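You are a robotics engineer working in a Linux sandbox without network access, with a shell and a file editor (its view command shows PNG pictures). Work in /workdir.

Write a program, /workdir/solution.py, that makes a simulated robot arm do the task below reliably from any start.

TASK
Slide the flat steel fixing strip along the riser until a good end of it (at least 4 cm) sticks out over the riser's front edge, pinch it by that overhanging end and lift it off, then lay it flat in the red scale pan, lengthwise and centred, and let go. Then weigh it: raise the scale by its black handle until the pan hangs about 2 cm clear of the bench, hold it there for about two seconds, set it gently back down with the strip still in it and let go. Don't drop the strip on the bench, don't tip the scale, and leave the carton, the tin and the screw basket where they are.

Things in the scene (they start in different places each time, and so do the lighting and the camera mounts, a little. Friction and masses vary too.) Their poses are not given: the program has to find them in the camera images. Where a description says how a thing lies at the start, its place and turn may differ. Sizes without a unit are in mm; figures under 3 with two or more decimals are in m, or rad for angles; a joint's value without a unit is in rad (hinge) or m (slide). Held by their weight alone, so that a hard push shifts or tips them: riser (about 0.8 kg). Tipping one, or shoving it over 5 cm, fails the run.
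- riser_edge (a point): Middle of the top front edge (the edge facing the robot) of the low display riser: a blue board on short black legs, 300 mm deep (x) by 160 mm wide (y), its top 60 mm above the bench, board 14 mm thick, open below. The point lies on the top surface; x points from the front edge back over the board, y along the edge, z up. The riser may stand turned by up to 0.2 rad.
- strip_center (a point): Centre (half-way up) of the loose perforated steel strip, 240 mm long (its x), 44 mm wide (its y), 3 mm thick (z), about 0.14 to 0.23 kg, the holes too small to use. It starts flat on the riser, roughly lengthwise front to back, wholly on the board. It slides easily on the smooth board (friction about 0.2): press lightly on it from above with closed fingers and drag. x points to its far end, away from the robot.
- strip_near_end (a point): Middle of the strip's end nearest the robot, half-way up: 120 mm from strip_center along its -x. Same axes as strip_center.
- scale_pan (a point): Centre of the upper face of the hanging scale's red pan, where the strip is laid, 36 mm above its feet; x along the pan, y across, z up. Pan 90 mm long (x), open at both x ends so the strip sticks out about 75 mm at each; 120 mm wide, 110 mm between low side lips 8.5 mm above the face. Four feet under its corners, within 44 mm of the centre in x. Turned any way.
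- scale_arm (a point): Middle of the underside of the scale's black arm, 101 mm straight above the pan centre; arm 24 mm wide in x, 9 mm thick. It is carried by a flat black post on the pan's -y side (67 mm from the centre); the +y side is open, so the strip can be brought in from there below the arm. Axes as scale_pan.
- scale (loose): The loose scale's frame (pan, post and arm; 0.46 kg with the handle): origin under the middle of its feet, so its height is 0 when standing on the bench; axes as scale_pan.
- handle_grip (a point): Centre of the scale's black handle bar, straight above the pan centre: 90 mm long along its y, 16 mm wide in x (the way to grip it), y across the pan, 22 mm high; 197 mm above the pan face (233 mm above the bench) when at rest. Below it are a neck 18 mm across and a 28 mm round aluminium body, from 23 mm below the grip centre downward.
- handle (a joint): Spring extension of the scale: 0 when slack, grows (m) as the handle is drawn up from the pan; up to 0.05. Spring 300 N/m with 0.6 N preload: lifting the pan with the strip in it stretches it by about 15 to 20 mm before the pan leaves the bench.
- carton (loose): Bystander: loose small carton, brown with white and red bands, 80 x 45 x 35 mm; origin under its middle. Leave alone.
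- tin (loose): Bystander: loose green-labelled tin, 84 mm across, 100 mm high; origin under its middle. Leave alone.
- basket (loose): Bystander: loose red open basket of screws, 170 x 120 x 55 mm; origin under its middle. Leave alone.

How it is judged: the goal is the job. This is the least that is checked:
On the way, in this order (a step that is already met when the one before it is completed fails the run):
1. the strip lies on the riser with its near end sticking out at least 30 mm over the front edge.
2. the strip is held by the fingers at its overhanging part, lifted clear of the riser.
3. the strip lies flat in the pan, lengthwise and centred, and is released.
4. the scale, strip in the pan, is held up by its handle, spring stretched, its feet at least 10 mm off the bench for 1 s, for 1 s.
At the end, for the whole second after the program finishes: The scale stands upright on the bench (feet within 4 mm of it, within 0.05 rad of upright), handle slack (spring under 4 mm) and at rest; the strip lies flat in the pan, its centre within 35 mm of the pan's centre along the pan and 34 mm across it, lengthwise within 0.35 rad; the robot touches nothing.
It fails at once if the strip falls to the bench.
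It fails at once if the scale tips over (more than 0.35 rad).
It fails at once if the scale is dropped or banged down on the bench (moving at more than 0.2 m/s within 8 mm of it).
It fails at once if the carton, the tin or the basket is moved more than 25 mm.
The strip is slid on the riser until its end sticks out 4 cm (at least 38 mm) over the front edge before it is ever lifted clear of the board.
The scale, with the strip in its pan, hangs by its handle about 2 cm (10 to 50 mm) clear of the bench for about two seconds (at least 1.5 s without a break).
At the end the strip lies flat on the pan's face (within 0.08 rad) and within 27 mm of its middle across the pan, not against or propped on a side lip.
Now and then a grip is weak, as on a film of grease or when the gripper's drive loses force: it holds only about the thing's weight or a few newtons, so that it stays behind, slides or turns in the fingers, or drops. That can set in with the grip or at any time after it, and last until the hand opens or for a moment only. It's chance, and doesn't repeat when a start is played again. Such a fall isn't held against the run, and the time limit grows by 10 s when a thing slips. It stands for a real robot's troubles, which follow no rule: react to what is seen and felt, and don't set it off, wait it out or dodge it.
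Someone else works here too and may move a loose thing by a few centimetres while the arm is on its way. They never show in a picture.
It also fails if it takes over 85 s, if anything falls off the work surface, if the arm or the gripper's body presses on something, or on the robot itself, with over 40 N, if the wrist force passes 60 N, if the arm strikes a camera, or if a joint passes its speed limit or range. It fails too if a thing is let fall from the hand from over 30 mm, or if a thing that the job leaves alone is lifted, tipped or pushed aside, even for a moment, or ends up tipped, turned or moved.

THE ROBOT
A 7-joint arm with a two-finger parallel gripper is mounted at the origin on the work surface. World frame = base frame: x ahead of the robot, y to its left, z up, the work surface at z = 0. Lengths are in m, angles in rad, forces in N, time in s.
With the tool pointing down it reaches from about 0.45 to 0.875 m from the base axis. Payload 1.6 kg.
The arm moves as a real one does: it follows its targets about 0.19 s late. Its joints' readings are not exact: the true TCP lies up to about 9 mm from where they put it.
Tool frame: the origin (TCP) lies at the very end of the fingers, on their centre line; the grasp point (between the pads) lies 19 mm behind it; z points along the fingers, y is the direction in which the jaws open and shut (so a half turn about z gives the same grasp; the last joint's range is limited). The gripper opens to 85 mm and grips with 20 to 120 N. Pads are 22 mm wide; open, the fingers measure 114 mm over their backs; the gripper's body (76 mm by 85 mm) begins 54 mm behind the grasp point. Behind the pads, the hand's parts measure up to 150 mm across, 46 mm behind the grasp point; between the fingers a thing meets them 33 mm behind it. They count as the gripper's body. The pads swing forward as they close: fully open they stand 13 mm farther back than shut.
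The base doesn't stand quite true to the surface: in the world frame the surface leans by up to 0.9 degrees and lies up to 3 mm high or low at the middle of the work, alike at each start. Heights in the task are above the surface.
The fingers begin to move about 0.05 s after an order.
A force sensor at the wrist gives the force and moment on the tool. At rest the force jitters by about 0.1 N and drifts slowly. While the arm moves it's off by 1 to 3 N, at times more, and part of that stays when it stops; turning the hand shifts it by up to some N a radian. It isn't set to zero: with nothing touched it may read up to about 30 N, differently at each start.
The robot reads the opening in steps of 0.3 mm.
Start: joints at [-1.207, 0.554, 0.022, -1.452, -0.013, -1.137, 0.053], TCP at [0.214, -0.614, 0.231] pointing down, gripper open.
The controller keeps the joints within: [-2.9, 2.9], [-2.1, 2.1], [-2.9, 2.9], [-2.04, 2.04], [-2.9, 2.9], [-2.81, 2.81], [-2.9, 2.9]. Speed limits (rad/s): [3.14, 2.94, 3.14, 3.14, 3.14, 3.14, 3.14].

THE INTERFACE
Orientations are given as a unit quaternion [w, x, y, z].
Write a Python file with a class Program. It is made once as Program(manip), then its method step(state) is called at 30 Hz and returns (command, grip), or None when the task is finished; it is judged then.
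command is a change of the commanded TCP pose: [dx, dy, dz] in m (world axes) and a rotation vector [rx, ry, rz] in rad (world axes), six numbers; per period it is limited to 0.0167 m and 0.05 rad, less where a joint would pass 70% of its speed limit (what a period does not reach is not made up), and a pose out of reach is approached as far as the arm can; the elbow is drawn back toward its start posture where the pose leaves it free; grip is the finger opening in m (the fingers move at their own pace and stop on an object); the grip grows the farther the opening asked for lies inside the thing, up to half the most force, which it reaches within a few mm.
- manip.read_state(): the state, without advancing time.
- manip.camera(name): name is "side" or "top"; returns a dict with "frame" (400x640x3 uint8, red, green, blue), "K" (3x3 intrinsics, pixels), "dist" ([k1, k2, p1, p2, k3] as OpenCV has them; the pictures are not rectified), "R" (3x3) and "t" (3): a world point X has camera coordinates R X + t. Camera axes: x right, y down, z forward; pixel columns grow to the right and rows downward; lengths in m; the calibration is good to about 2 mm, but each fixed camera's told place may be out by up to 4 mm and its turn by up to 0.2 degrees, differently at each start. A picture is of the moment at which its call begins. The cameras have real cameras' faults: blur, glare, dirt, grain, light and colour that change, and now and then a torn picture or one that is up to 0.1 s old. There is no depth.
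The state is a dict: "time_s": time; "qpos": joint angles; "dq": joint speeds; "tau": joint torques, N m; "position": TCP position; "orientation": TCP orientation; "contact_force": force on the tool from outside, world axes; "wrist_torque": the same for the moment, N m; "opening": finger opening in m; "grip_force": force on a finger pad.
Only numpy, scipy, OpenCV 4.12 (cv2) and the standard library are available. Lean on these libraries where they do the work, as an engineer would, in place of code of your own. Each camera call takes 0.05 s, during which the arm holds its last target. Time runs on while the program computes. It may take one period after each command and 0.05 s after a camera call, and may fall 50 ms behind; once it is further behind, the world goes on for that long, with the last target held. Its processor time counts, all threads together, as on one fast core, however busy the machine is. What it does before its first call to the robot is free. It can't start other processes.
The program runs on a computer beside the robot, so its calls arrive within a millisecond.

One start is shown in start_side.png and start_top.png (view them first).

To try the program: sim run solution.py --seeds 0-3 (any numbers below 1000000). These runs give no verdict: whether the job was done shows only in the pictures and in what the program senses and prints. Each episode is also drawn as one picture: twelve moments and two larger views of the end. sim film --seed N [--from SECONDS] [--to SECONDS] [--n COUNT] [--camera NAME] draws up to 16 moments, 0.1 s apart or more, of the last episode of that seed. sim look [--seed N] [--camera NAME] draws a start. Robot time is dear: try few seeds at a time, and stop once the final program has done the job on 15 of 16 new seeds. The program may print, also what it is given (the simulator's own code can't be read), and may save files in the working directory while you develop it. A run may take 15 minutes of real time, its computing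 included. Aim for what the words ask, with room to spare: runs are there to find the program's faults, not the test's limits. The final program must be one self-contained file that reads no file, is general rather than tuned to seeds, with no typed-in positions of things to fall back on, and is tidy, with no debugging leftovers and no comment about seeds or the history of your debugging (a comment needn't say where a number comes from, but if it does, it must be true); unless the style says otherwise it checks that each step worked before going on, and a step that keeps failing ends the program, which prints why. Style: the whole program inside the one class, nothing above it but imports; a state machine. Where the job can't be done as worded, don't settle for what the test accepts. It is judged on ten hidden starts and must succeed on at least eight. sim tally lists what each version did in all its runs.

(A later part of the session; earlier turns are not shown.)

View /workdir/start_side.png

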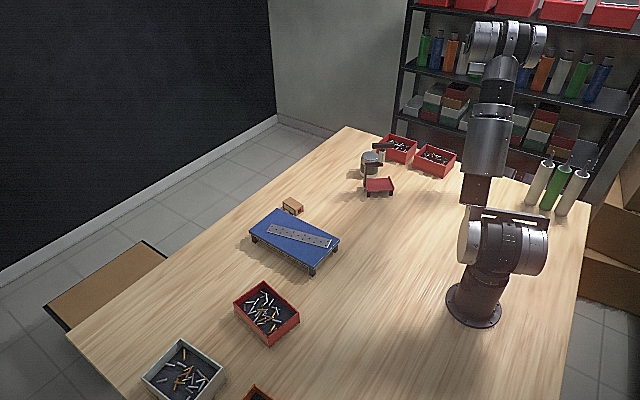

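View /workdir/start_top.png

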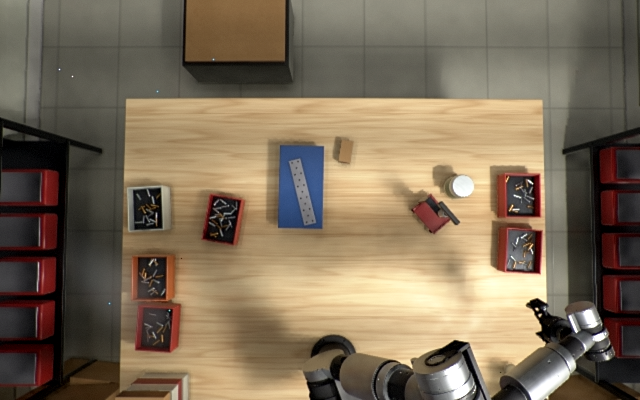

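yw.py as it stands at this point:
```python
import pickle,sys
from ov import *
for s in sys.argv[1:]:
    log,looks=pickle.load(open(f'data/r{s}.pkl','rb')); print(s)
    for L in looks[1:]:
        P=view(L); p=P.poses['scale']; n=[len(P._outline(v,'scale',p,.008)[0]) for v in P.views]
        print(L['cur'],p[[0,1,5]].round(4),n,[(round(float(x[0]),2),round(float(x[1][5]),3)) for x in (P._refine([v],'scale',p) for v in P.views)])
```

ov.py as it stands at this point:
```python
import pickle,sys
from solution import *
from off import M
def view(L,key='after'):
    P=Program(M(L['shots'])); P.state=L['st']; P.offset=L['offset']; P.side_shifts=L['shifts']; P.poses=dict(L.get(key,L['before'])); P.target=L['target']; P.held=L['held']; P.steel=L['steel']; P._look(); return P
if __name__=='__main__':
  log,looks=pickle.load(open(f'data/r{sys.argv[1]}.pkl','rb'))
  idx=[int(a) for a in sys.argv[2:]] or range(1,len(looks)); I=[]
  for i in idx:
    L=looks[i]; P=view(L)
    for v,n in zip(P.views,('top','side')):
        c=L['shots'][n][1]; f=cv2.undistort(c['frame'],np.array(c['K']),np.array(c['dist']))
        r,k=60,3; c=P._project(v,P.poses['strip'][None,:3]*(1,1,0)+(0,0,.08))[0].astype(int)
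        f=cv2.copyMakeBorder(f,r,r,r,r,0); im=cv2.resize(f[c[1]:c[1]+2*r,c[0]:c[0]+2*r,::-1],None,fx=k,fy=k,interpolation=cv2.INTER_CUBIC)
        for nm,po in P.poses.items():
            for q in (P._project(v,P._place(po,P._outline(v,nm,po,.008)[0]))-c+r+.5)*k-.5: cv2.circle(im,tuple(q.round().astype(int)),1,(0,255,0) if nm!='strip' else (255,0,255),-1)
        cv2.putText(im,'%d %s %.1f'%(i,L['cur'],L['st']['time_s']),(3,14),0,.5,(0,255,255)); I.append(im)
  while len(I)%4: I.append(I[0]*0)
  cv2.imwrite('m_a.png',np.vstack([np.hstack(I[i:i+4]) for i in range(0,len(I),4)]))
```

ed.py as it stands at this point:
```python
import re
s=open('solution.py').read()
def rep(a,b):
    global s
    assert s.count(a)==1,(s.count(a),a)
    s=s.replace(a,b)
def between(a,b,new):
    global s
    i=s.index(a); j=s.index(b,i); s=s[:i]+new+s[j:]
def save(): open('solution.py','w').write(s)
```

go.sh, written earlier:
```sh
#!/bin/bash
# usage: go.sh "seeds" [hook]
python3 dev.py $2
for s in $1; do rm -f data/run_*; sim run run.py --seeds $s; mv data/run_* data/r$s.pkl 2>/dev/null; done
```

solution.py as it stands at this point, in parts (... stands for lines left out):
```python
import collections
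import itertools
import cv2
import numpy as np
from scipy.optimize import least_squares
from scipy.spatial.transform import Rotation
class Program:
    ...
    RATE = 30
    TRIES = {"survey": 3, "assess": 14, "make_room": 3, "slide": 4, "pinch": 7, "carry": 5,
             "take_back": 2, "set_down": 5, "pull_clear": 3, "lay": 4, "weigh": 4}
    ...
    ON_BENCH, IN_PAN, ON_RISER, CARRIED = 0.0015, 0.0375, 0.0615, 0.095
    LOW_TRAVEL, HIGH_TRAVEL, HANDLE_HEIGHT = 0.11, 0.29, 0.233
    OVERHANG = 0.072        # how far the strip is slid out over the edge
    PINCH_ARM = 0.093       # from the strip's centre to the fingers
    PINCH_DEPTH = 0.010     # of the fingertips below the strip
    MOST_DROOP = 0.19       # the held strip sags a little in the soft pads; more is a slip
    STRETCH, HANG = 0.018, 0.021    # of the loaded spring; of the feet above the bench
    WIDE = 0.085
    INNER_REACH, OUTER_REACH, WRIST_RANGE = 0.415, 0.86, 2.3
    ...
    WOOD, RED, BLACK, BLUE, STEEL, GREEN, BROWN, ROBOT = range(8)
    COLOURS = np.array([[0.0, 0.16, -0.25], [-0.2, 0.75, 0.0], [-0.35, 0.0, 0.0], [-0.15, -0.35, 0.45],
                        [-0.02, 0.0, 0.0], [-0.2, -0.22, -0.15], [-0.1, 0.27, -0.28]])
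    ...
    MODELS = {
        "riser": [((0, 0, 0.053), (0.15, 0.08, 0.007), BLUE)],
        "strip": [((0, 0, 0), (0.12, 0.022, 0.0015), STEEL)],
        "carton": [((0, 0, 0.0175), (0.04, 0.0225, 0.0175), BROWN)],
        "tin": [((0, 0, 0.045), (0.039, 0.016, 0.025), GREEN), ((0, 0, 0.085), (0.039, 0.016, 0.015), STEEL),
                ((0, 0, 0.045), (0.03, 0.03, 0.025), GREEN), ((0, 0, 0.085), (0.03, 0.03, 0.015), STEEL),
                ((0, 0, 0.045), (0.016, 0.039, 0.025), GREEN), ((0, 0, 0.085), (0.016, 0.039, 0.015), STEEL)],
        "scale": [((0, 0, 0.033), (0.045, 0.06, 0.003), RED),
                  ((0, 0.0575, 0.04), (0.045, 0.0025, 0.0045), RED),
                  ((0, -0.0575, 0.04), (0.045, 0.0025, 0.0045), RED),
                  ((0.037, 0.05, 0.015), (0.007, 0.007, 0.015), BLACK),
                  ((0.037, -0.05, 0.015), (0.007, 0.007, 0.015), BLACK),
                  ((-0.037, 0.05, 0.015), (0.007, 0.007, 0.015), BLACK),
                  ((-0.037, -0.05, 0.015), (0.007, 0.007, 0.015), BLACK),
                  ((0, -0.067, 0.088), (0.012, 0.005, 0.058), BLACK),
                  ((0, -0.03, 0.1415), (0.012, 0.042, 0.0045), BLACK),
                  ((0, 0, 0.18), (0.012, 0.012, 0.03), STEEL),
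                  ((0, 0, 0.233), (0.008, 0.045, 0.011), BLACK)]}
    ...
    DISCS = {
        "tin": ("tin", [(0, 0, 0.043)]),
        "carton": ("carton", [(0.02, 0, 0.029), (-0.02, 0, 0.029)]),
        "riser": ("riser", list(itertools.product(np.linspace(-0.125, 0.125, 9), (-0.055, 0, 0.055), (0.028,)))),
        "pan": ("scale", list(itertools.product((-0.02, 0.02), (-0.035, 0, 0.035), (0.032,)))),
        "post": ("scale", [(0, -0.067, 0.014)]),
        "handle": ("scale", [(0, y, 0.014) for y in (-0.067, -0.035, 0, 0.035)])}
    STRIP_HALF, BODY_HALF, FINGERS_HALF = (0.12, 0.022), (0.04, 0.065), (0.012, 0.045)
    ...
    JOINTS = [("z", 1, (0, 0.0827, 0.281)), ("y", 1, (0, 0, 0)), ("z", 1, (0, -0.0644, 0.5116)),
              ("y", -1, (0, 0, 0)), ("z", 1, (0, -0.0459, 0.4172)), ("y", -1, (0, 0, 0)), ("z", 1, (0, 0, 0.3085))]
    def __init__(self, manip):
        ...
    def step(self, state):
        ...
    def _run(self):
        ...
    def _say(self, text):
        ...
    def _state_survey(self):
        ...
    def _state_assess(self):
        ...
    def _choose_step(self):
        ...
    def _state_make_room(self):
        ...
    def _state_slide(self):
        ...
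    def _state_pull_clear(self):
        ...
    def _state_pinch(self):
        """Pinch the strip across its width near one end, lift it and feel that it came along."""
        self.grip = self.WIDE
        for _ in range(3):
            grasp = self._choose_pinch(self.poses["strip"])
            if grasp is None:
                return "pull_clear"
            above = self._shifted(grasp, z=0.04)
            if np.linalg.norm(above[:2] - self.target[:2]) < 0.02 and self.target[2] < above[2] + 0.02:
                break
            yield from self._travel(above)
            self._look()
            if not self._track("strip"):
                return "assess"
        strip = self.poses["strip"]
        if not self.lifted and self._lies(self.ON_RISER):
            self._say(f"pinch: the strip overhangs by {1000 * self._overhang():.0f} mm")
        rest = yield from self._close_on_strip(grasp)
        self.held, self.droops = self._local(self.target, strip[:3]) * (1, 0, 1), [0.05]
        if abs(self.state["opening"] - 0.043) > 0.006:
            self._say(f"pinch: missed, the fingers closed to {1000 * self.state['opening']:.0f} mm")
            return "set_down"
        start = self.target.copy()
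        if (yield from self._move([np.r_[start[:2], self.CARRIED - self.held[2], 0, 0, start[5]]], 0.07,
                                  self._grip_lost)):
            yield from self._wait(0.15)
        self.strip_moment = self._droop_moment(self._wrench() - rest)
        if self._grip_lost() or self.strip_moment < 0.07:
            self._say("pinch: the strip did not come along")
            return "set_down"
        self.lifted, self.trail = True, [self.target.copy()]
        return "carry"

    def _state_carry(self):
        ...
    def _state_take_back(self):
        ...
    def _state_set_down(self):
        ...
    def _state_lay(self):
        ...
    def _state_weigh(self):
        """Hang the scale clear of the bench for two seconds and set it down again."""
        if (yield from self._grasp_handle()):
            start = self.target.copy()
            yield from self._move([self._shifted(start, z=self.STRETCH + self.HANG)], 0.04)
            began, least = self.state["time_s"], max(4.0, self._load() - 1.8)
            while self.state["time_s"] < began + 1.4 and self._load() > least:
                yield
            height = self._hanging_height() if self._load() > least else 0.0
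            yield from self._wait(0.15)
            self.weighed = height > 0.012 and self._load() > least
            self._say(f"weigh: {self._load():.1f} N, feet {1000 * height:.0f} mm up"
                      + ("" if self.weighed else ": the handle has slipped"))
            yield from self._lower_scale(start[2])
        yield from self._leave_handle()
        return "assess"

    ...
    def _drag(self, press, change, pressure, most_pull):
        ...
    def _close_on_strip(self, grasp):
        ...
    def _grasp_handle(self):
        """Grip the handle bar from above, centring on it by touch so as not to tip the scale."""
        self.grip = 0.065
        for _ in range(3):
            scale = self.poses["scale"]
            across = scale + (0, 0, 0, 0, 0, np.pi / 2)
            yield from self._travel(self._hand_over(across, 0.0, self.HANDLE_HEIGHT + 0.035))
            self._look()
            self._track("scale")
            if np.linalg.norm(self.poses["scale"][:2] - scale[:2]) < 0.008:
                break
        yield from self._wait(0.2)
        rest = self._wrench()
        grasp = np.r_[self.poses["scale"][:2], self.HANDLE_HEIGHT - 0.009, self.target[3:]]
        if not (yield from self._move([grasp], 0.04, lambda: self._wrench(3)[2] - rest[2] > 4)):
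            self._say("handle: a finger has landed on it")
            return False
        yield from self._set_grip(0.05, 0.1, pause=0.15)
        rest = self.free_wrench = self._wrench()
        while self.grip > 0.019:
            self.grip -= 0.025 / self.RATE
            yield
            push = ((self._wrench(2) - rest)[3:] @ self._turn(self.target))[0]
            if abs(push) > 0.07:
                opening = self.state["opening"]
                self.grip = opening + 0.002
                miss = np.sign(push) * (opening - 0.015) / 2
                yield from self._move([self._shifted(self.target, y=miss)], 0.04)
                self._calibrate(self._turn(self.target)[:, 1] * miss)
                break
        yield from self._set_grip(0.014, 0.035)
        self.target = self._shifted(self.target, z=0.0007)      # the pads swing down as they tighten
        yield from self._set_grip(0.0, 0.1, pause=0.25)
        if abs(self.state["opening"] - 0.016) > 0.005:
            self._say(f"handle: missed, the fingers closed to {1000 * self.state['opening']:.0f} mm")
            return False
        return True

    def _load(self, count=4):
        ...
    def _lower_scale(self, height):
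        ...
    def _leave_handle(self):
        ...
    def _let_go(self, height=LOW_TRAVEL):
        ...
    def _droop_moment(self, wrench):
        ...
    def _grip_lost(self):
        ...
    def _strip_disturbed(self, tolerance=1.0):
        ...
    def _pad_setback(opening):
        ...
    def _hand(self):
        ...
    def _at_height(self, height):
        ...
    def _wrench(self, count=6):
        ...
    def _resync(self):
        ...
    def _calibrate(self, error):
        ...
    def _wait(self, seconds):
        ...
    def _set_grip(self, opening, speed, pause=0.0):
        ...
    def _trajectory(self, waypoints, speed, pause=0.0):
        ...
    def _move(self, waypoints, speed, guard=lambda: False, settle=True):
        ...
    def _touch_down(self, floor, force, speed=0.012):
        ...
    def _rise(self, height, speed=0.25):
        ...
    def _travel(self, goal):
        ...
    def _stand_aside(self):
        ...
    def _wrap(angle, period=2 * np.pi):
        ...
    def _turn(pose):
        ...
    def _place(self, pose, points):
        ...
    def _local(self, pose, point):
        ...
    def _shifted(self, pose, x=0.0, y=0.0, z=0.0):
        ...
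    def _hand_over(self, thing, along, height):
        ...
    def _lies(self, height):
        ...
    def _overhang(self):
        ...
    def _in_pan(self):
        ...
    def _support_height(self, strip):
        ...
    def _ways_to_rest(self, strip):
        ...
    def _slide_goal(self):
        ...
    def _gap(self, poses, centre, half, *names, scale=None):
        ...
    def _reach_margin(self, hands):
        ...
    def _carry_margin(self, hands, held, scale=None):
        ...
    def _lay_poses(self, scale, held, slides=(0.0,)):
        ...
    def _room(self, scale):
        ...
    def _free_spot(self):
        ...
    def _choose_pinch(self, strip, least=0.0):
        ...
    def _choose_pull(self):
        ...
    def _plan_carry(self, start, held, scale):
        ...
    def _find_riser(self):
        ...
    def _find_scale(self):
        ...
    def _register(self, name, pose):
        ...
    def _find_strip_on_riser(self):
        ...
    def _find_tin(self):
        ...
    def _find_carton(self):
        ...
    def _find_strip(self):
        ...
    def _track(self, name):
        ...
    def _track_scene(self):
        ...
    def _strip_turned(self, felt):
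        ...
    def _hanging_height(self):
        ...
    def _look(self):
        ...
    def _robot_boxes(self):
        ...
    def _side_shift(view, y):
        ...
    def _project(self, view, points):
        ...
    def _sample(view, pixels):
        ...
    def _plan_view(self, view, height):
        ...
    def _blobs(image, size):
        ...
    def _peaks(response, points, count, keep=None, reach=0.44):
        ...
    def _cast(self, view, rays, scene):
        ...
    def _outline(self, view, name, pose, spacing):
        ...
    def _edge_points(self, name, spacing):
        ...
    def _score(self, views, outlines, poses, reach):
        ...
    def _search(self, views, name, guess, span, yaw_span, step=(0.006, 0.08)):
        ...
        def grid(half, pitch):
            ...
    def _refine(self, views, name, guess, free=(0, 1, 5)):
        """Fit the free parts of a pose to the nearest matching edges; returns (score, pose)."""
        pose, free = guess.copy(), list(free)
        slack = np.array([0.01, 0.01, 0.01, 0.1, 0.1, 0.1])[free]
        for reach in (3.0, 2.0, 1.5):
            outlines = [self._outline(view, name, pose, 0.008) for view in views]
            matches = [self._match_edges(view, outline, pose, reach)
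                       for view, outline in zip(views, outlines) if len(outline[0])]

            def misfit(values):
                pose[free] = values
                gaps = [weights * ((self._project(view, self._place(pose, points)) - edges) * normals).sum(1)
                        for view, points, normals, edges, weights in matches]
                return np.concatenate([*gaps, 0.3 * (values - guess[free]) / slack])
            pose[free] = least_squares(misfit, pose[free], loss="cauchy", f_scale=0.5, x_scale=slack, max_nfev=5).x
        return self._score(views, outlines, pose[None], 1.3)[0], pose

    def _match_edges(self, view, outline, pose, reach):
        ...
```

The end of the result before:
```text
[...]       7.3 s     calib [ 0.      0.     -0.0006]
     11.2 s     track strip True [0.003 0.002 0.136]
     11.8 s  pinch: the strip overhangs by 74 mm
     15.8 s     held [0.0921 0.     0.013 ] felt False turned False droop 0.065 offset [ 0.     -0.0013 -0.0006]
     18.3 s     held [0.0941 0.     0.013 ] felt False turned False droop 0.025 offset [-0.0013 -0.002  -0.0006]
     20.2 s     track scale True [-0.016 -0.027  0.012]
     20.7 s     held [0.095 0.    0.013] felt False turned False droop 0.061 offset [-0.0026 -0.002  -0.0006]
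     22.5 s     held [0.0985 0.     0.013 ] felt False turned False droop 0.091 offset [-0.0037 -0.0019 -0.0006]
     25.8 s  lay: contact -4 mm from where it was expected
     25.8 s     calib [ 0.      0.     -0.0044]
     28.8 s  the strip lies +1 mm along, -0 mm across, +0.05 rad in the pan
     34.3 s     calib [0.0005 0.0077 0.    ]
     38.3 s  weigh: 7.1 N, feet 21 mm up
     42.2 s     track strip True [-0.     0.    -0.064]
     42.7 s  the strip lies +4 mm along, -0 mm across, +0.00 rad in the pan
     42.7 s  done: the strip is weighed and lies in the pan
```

```bash
cd /workdir; python3 yw.py 7; cat > ov2.py <<'E'
import pickle,sys
from ov import *
log,looks=pickle.load(open(f'data/r{sys.argv[1]}.pkl','rb')); I=[]
for i in map(int,sys.argv[2:]):
    L=looks[i]; P=view(L)
    for v,n in zip(P.views,('top','side')):
        c=L['shots'][n][1]; f=cv2.undistort(c['frame'],np.array(c['K']),np.array(c['dist']))
        r,k=40,5; po=P.poses['scale']; c=P._project(v,po[None,:3]+(0,0,.11))[0].astype(int)
        im=cv2.resize(f[c[1]-r:c[1]+r,c[0]-r:c[0]+r,::-1],None,fx=k,fy=k,interpolation=cv2.INTER_CUBIC)
        for q in (P._project(v,P._place(po,P._outline(v,'scale',po,.008)[0]))-c+r+.5)*k-.5: cv2.circle(im,tuple(q.round().astype(int)),1,(0,255,0),-1)
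        I.append(im)
cv2.imwrite('m_a.png',np.vstack([np.hstack(I[i:i+4]) for i in range(0,len(I),4)]))
E
python3 ov2.py 7 0 2 4 6 7 8
```

View /workdir/m_a.png

```text
7
slide [ 0.48  -0.305  0.85 ] [121, 117] [(0.73, 0.854), (0.67, 0.867)]
assess [ 0.483 -0.306  0.919] [121, 62] [(0.72, 0.902), (0.69, 0.927)]
carry [ 0.483 -0.307  0.903] [121, 58] [(0.73, 0.881), (0.68, 0.925)]
carry [ 0.48  -0.305  0.866] [121, 123] [(0.72, 0.861), (0.71, 0.875)]
carry [ 0.481 -0.305  0.895] [90, 131] [(0.71, 0.788), (0.54, 0.864)]
carry [ 0.482 -0.305  0.912] [73, 128] [(0.69, 0.899), (0.6, 0.891)]
assess [ 0.48  -0.304  0.846] [2, 153] [(0.31, 0.904), (0.62, 0.851)]
weigh [ 0.481 -0.309  0.862] [17, 150] [(0.49, 0.874), (0.62, 0.863)]
weigh [ 0.481 -0.309  0.862] [17, 147] [(0.48, 0.918), (0.51, 0.874)]
assess [ 0.481 -0.308  0.826] [18, 152] [(0.44, 0.772), (0.59, 0.831)]
```

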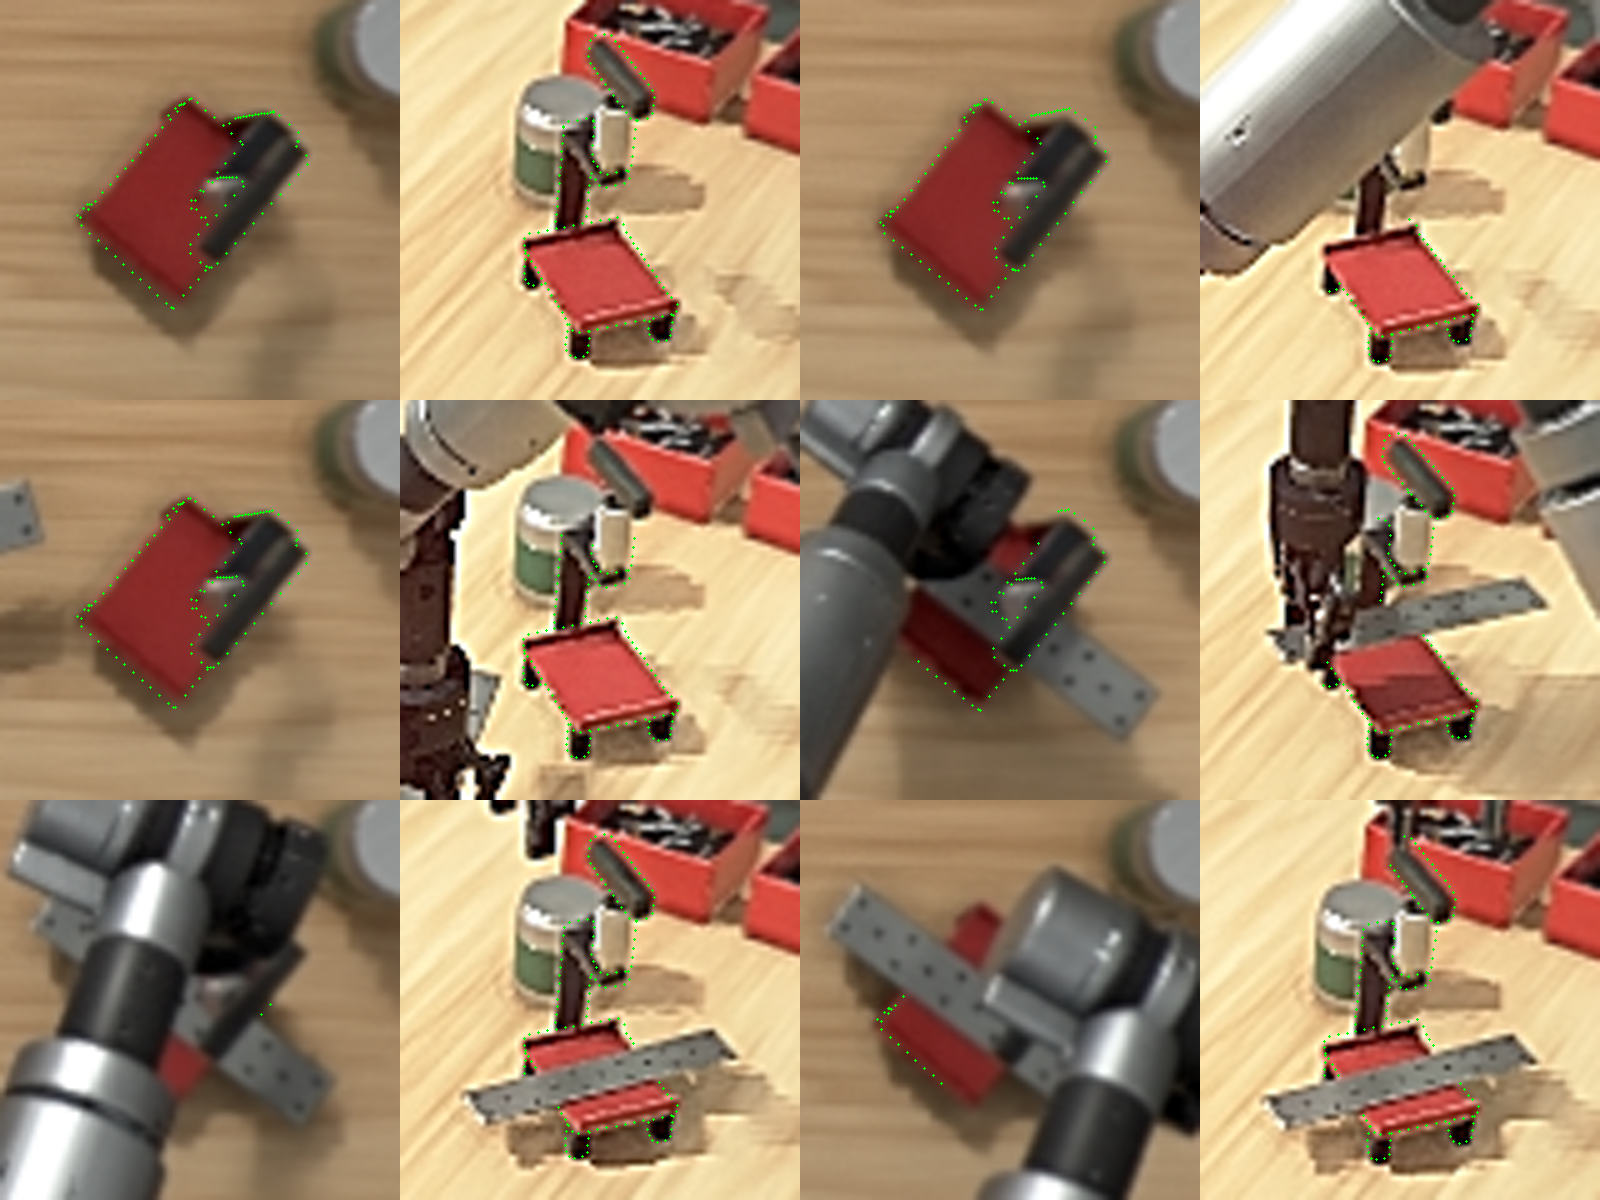

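```bash
cd /workdir; cat > var.py <<'E'
import pickle,sys,solution
from ov import *
from scipy.optimize import least_squares as ls
D={}
for s in (0,1,4,5,6,7,11,12,14):
    log,looks=pickle.load(open(f'data/r{s}.pkl','rb')); D[s]=[]
    for i,L in enumerate(looks):
        if i==0 or (s==0 and i<3): continue
        if L['cur']=='weigh' and looks[i-1]['cur']=='weigh': break
        D[s].append(view(L))
rng=np.random.default_rng(0)
for fs in (0.5,0.8,1.2,2):
    solution.least_squares=lambda *a,**k: ls(*a,**{**k,'f_scale':fs})
    out=[]
    for s,V in D.items():
        X=np.array([P._refine(P.views,'scale',P.poses['scale']+rng.normal(size=6)*(.002,.002,0,0,0,.03))[1] for P in V for _ in range(2)])
        out.append(abs(X-np.median(X,0)).max(0)[[0,1,5]]*1000)
    print(fs,np.mean(out,0).round(1),np.max(out,0).round(1))
E
python3 var.py
```

```text
0.5 [ 2.2  2.5 29.4] [ 4.   3.4 54.7]
0.8 [ 1.9  2.1 25.6] [ 3.9  3.  43.3]
1.2 [ 1.9  2.1 23.4] [ 4.2  3.2 41.1]
2 [ 1.9  2.2 22.7] [ 4.1  3.5 35.8]
```

```bash
cd /workdir; python3 - <<'E'
from ed import *
rep("f_scale=0.5","f_scale=1.2")
rep("        self.grip = 0.065\n","        self.grip = 0.072\n")
rep("""        yield from self._set_grip(0.05, 0.1, pause=0.15)
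""","""        yield from self._wait(0.15)
""")
rep("self.grip -= 0.025 / self.RATE","self.grip -= 0.035 / self.RATE")
rep("self._set_grip(0.014, 0.035)","self._set_grip(0.014, 0.04)")
save()
E
cat > h_weigh.py <<'E'
if self.cur=='weigh' and 't' not in mem and st['grip_force']>40 and st['position'][2]-self.offset[2]>0.262: mem['t']=st['time_s']+0.5; print('HOOK handle')
if 't' in mem and mem['t']<st['time_s']<mem['t']+0.3: grip=0.019
E
cat > h_lean.py <<'E'
if self.cur=='carry' and 't' not in mem and abs(self._local(self.poses['riser'],self._shifted(self._hand(),*self.held)[:3])[:2]/(.15,.08)).max()>1.02: mem['t']=st['time_s']; print('HOOK drop')
if 't' in mem and st['time_s']<mem['t']+0.25: grip=0.06
E
cat > h_pan.py <<'E'
if self.cur=='carry' and 't' not in mem and np.linalg.norm((self.poses['scale']-self._shifted(self._hand(),*self.held))[:2])<0.075: mem['t']=st['time_s']; print('HOOK drop')
if 't' in mem and st['time_s']<mem['t']+0.25: grip=0.06
E
F="grep -v -e held -e drawn -e 1.run -e printed"
./go.sh 15 h_weigh.py | $F; ./go.sh "16 17" h_lean.py | $F;  ./go.sh "18 19" h_pan.py | $F
```

```text
seed 15: ran (43.13 s, 3.23 s of it while the program computed)
  peaks (forces smoothed over 0.04 s; joint_speed as a share of its limit): {'wrist_N': 10.05, 'joint_speed': 0.4}
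      0.0 s  > survey
      0.8 s  > slide
      7.0 s     calib [ 0.      0.     -0.0006]
     11.4 s  > assess
     11.4 s     track strip True [ 0.002  0.001 -0.136]
     11.9 s  > pinch
     11.9 s  pinch: the strip overhangs by 78 mm
     15.6 s  > carry
     23.4 s  > lay
     26.4 s  lay: contact -5 mm from where it was expected
     26.4 s     calib [ 0.     0.    -0.005]
     28.9 s  > assess
     29.6 s  the strip lies +1 mm along, -2 mm across, -0.01 rad in the pan
     29.6 s  > weigh
    HOOK handle
     37.8 s  weigh: 0.4 N, feet 0 mm up: the handle has slipped
     39.1 s  > assess
     39.1 s     track strip False [0. 0. 0.]
     41.1 s  the strip is found at [0.603, -0.334, 0.032, 0.0, -0.254, 1.645]
     41.8 s  > pinch
     41.8 s  > pull_clear
     41.8 s  stopping: the strip lies where the fingers cannot get at it
seed 16: ran (60.69 s, 3.49 s of it while the program computed)
  peaks (forces smoothed over 0.04 s; joint_speed as a share of its limit): {'wrist_N': 18.38, 'joint_speed': 0.35}
      0.0 s  > survey
      0.8 s  > slide
      6.5 s     calib [ 0.      0.     -0.0011]
     10.9 s  > assess
     10.9 s     track strip True [ 0.004  0.001 -0.177]
     11.5 s  > pinch
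     11.5 s  pinch: the strip overhangs by 68 mm
     15.1 s  > carry
    HOOK drop
     17.7 s  carry: the strip has slipped in the fingers
     17.7 s  > set_down
     17.7 s  set_down: letting go to take a new grip
     20.4 s  the strip is found at [0.491, 0.044, 0.002, 0.0, 0.0, 2.473]
     20.4 s  > pinch
     23.2 s     track strip True [-0.006  0.008  0.012]
     26.6 s     calib [ 0.      0.     -0.0022]
     30.3 s  > carry
     40.1 s  > lay
     42.7 s  lay: contact -2 mm from where it was expected
     42.7 s     calib [ 0.      0.     -0.0018]
     45.2 s  > assess
     45.2 s     track strip True [-0.    -0.003 -0.05 ]
     45.8 s  the strip lies -1 mm along, +5 mm across, -0.04 rad in the pan
     45.8 s  > weigh
     51.5 s     calib [ 0.0053 -0.0007  0.    ]
     55.4 s  weigh: 6.0 N, feet 23 mm up
     58.6 s  > assess
     59.3 s  the strip lies +2 mm along, +4 mm across, -0.03 rad in the pan
     59.3 s  done: the strip is weighed and lies in the pan
seed 17: stopped at 85.00 s: out of time (85.0 s, 2.87 s of it while the program computed)
  peaks (forces smoothed over 0.04 s; joint_speed as a share of its limit): {'wrist_N': 28.72, 'joint_speed': 0.54}
      0.0 s  > survey
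      0.9 s  > slide
      6.8 s     calib [ 0.      0.     -0.0024]
     11.0 s  > assess
     11.0 s     track strip True [ 0.003  0.001 -0.172]
     11.4 s  > pinch
     11.4 s  pinch: the strip overhangs by 76 mm
     15.0 s  > carry
    HOOK drop
     17.4 s  carry: the strip has slipped in the fingers
     17.4 s  > set_down
     17.4 s  set_down: letting go to take a new grip
     20.1 s  the strip is found at [0.523, -0.022, 0.002, 0.0, 0.0, 2.326]
     20.1 s  > pinch
     20.1 s  > pull_clear
     25.0 s     calib [ 0.      0.     -0.0005]
     28.0 s  > assess
     28.0 s     track strip True [ 0.031 -0.033 -0.012]
     28.5 s  > pinch
     28.5 s  > pull_clear
     31.6 s     calib [0.     0.     0.0002]
     34.4 s  > assess
     34.4 s     track strip True [ 0.026 -0.03   0.012]
     34.9 s  > pinch
     34.9 s  > pull_clear
     38.6 s     calib [ 0.      0.     -0.0006]
     41.3 s  > assess
     41.8 s  > pinch
     47.1 s     calib [0.     0.     0.0005]
     50.9 s  > carry
     51.3 s  carry: the strip has slipped in the fingers
     51.3 s  > set_down
     51.3 s  set_down: letting go to take a new grip
     57.2 s  the strip is found at [0.487, 0.013, 0.002, 0.0, 0.0, 2.336]
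     57.2 s  > pinch
     62.9 s     calib [0.     0.     0.0002]
     66.6 s  > carry
     70.6 s     track scale True [0.005 0.002 0.031]
     73.0 s  > lay
     75.7 s  lay: contact -2 mm from where it was expected
     75.7 s     calib [ 0.      0.     -0.0017]
     78.2 s  > assess
     78.2 s     track scale True [-0.004 -0.002 -0.032]
     78.2 s     track strip True [-0.005  0.004  0.054]
     78.7 s  the strip lies -6 mm along, +1 mm across, +0.09 rad in the pan
     78.7 s  > weigh
seed 18: ran (57.46 s, 2.62 s of it while the program computed)
  peaks (forces smoothed over 0.04 s; joint_speed as a share of its limit): {'wrist_N': 23.65, 'joint_speed': 0.38}; upsets: ['scale was moved 35 mm at 19.1 s']
      0.0 s  > survey
      0.9 s  > slide
      7.2 s     calib [ 0.      0.     -0.0011]
     11.4 s  > assess
     11.9 s  > pinch
     11.9 s  pinch: the strip overhangs by 73 mm
     15.4 s  > carry
    HOOK drop
     20.0 s     track scale True [0.029 0.014 0.015]
     20.5 s  carry: the strip has slipped in the fingers
     20.5 s  > set_down
     20.5 s  set_down: letting go to take a new grip
     23.9 s  the strip is found at [0.434, -0.245, 0.002, 0.0, 0.0, 1.847]
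     23.9 s  > pinch
     26.5 s     track strip True [-0.001  0.004  0.015]
     30.1 s     calib [ 0.      0.     -0.0037]
     33.8 s  > carry
     37.9 s  > lay
     40.1 s  lay: contact +4 mm from where it was expected
     40.1 s     calib [0.     0.     0.0036]
     42.6 s  > assess
     43.2 s  the strip lies +1 mm along, +4 mm across, -0.02 rad in the pan
     43.2 s  > weigh
     52.4 s  weigh: 6.5 N, feet 22 mm up
     55.6 s  > assess
     56.2 s  the strip lies +1 mm along, +4 mm across, -0.01 rad in the pan
     56.2 s  done: the strip is weighed and lies in the pan
seed 19: ran (63.83 s, 3.77 s of it while the program computed)
  peaks (forces smoothed over 0.04 s; joint_speed as a share of its limit): {'wrist_N': 9.77, 'joint_speed': 0.39}
      0.0 s  > survey
      0.7 s  > make_room
      0.7 s  make_room: moving the scale to [0.541, -0.089, 0.206]
      7.5 s     calib [-0.0035 -0.0007 -0.    ]
     13.5 s  > assess
     14.1 s  > slide
     18.6 s     calib [ 0.     0.    -0.001]
     22.6 s  > assess
     22.6 s     track strip True [ 0.002  0.    -0.066]
     23.1 s  > pinch
     23.1 s  pinch: the strip overhangs by 76 mm
     26.6 s  > carry
    HOOK drop
     31.2 s  carry: the strip has slipped in the fingers
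     31.2 s  > set_down
     31.2 s  set_down: letting go to take a new grip
     34.6 s     track tin True [-0.002  0.004  0.   ]
     34.6 s  the strip is found at [0.522, -0.069, 0.038, 0.0, 0.0, 0.328]
     34.6 s  the strip lies -14 mm along, +21 mm across, +0.12 rad in the pan
     34.6 s  > pinch
     42.1 s  > carry
     42.1 s     track tin True [ 0.001 -0.005  0.   ]
     44.1 s  > lay
     46.6 s  lay: contact +0 mm from where it was expected
     46.6 s     calib [0.     0.     0.0002]
     49.1 s  > assess
     49.6 s  the strip lies +1 mm along, -1 mm across, -0.02 rad in the pan
     49.6 s  > weigh
     58.8 s  weigh: 6.1 N, feet 21 mm up
     61.9 s  > assess
     62.5 s  the strip lies +0 mm along, +2 mm across, -0.03 rad in the pan
     62.5 s  done: the strip is weighed and lies in the pan
```

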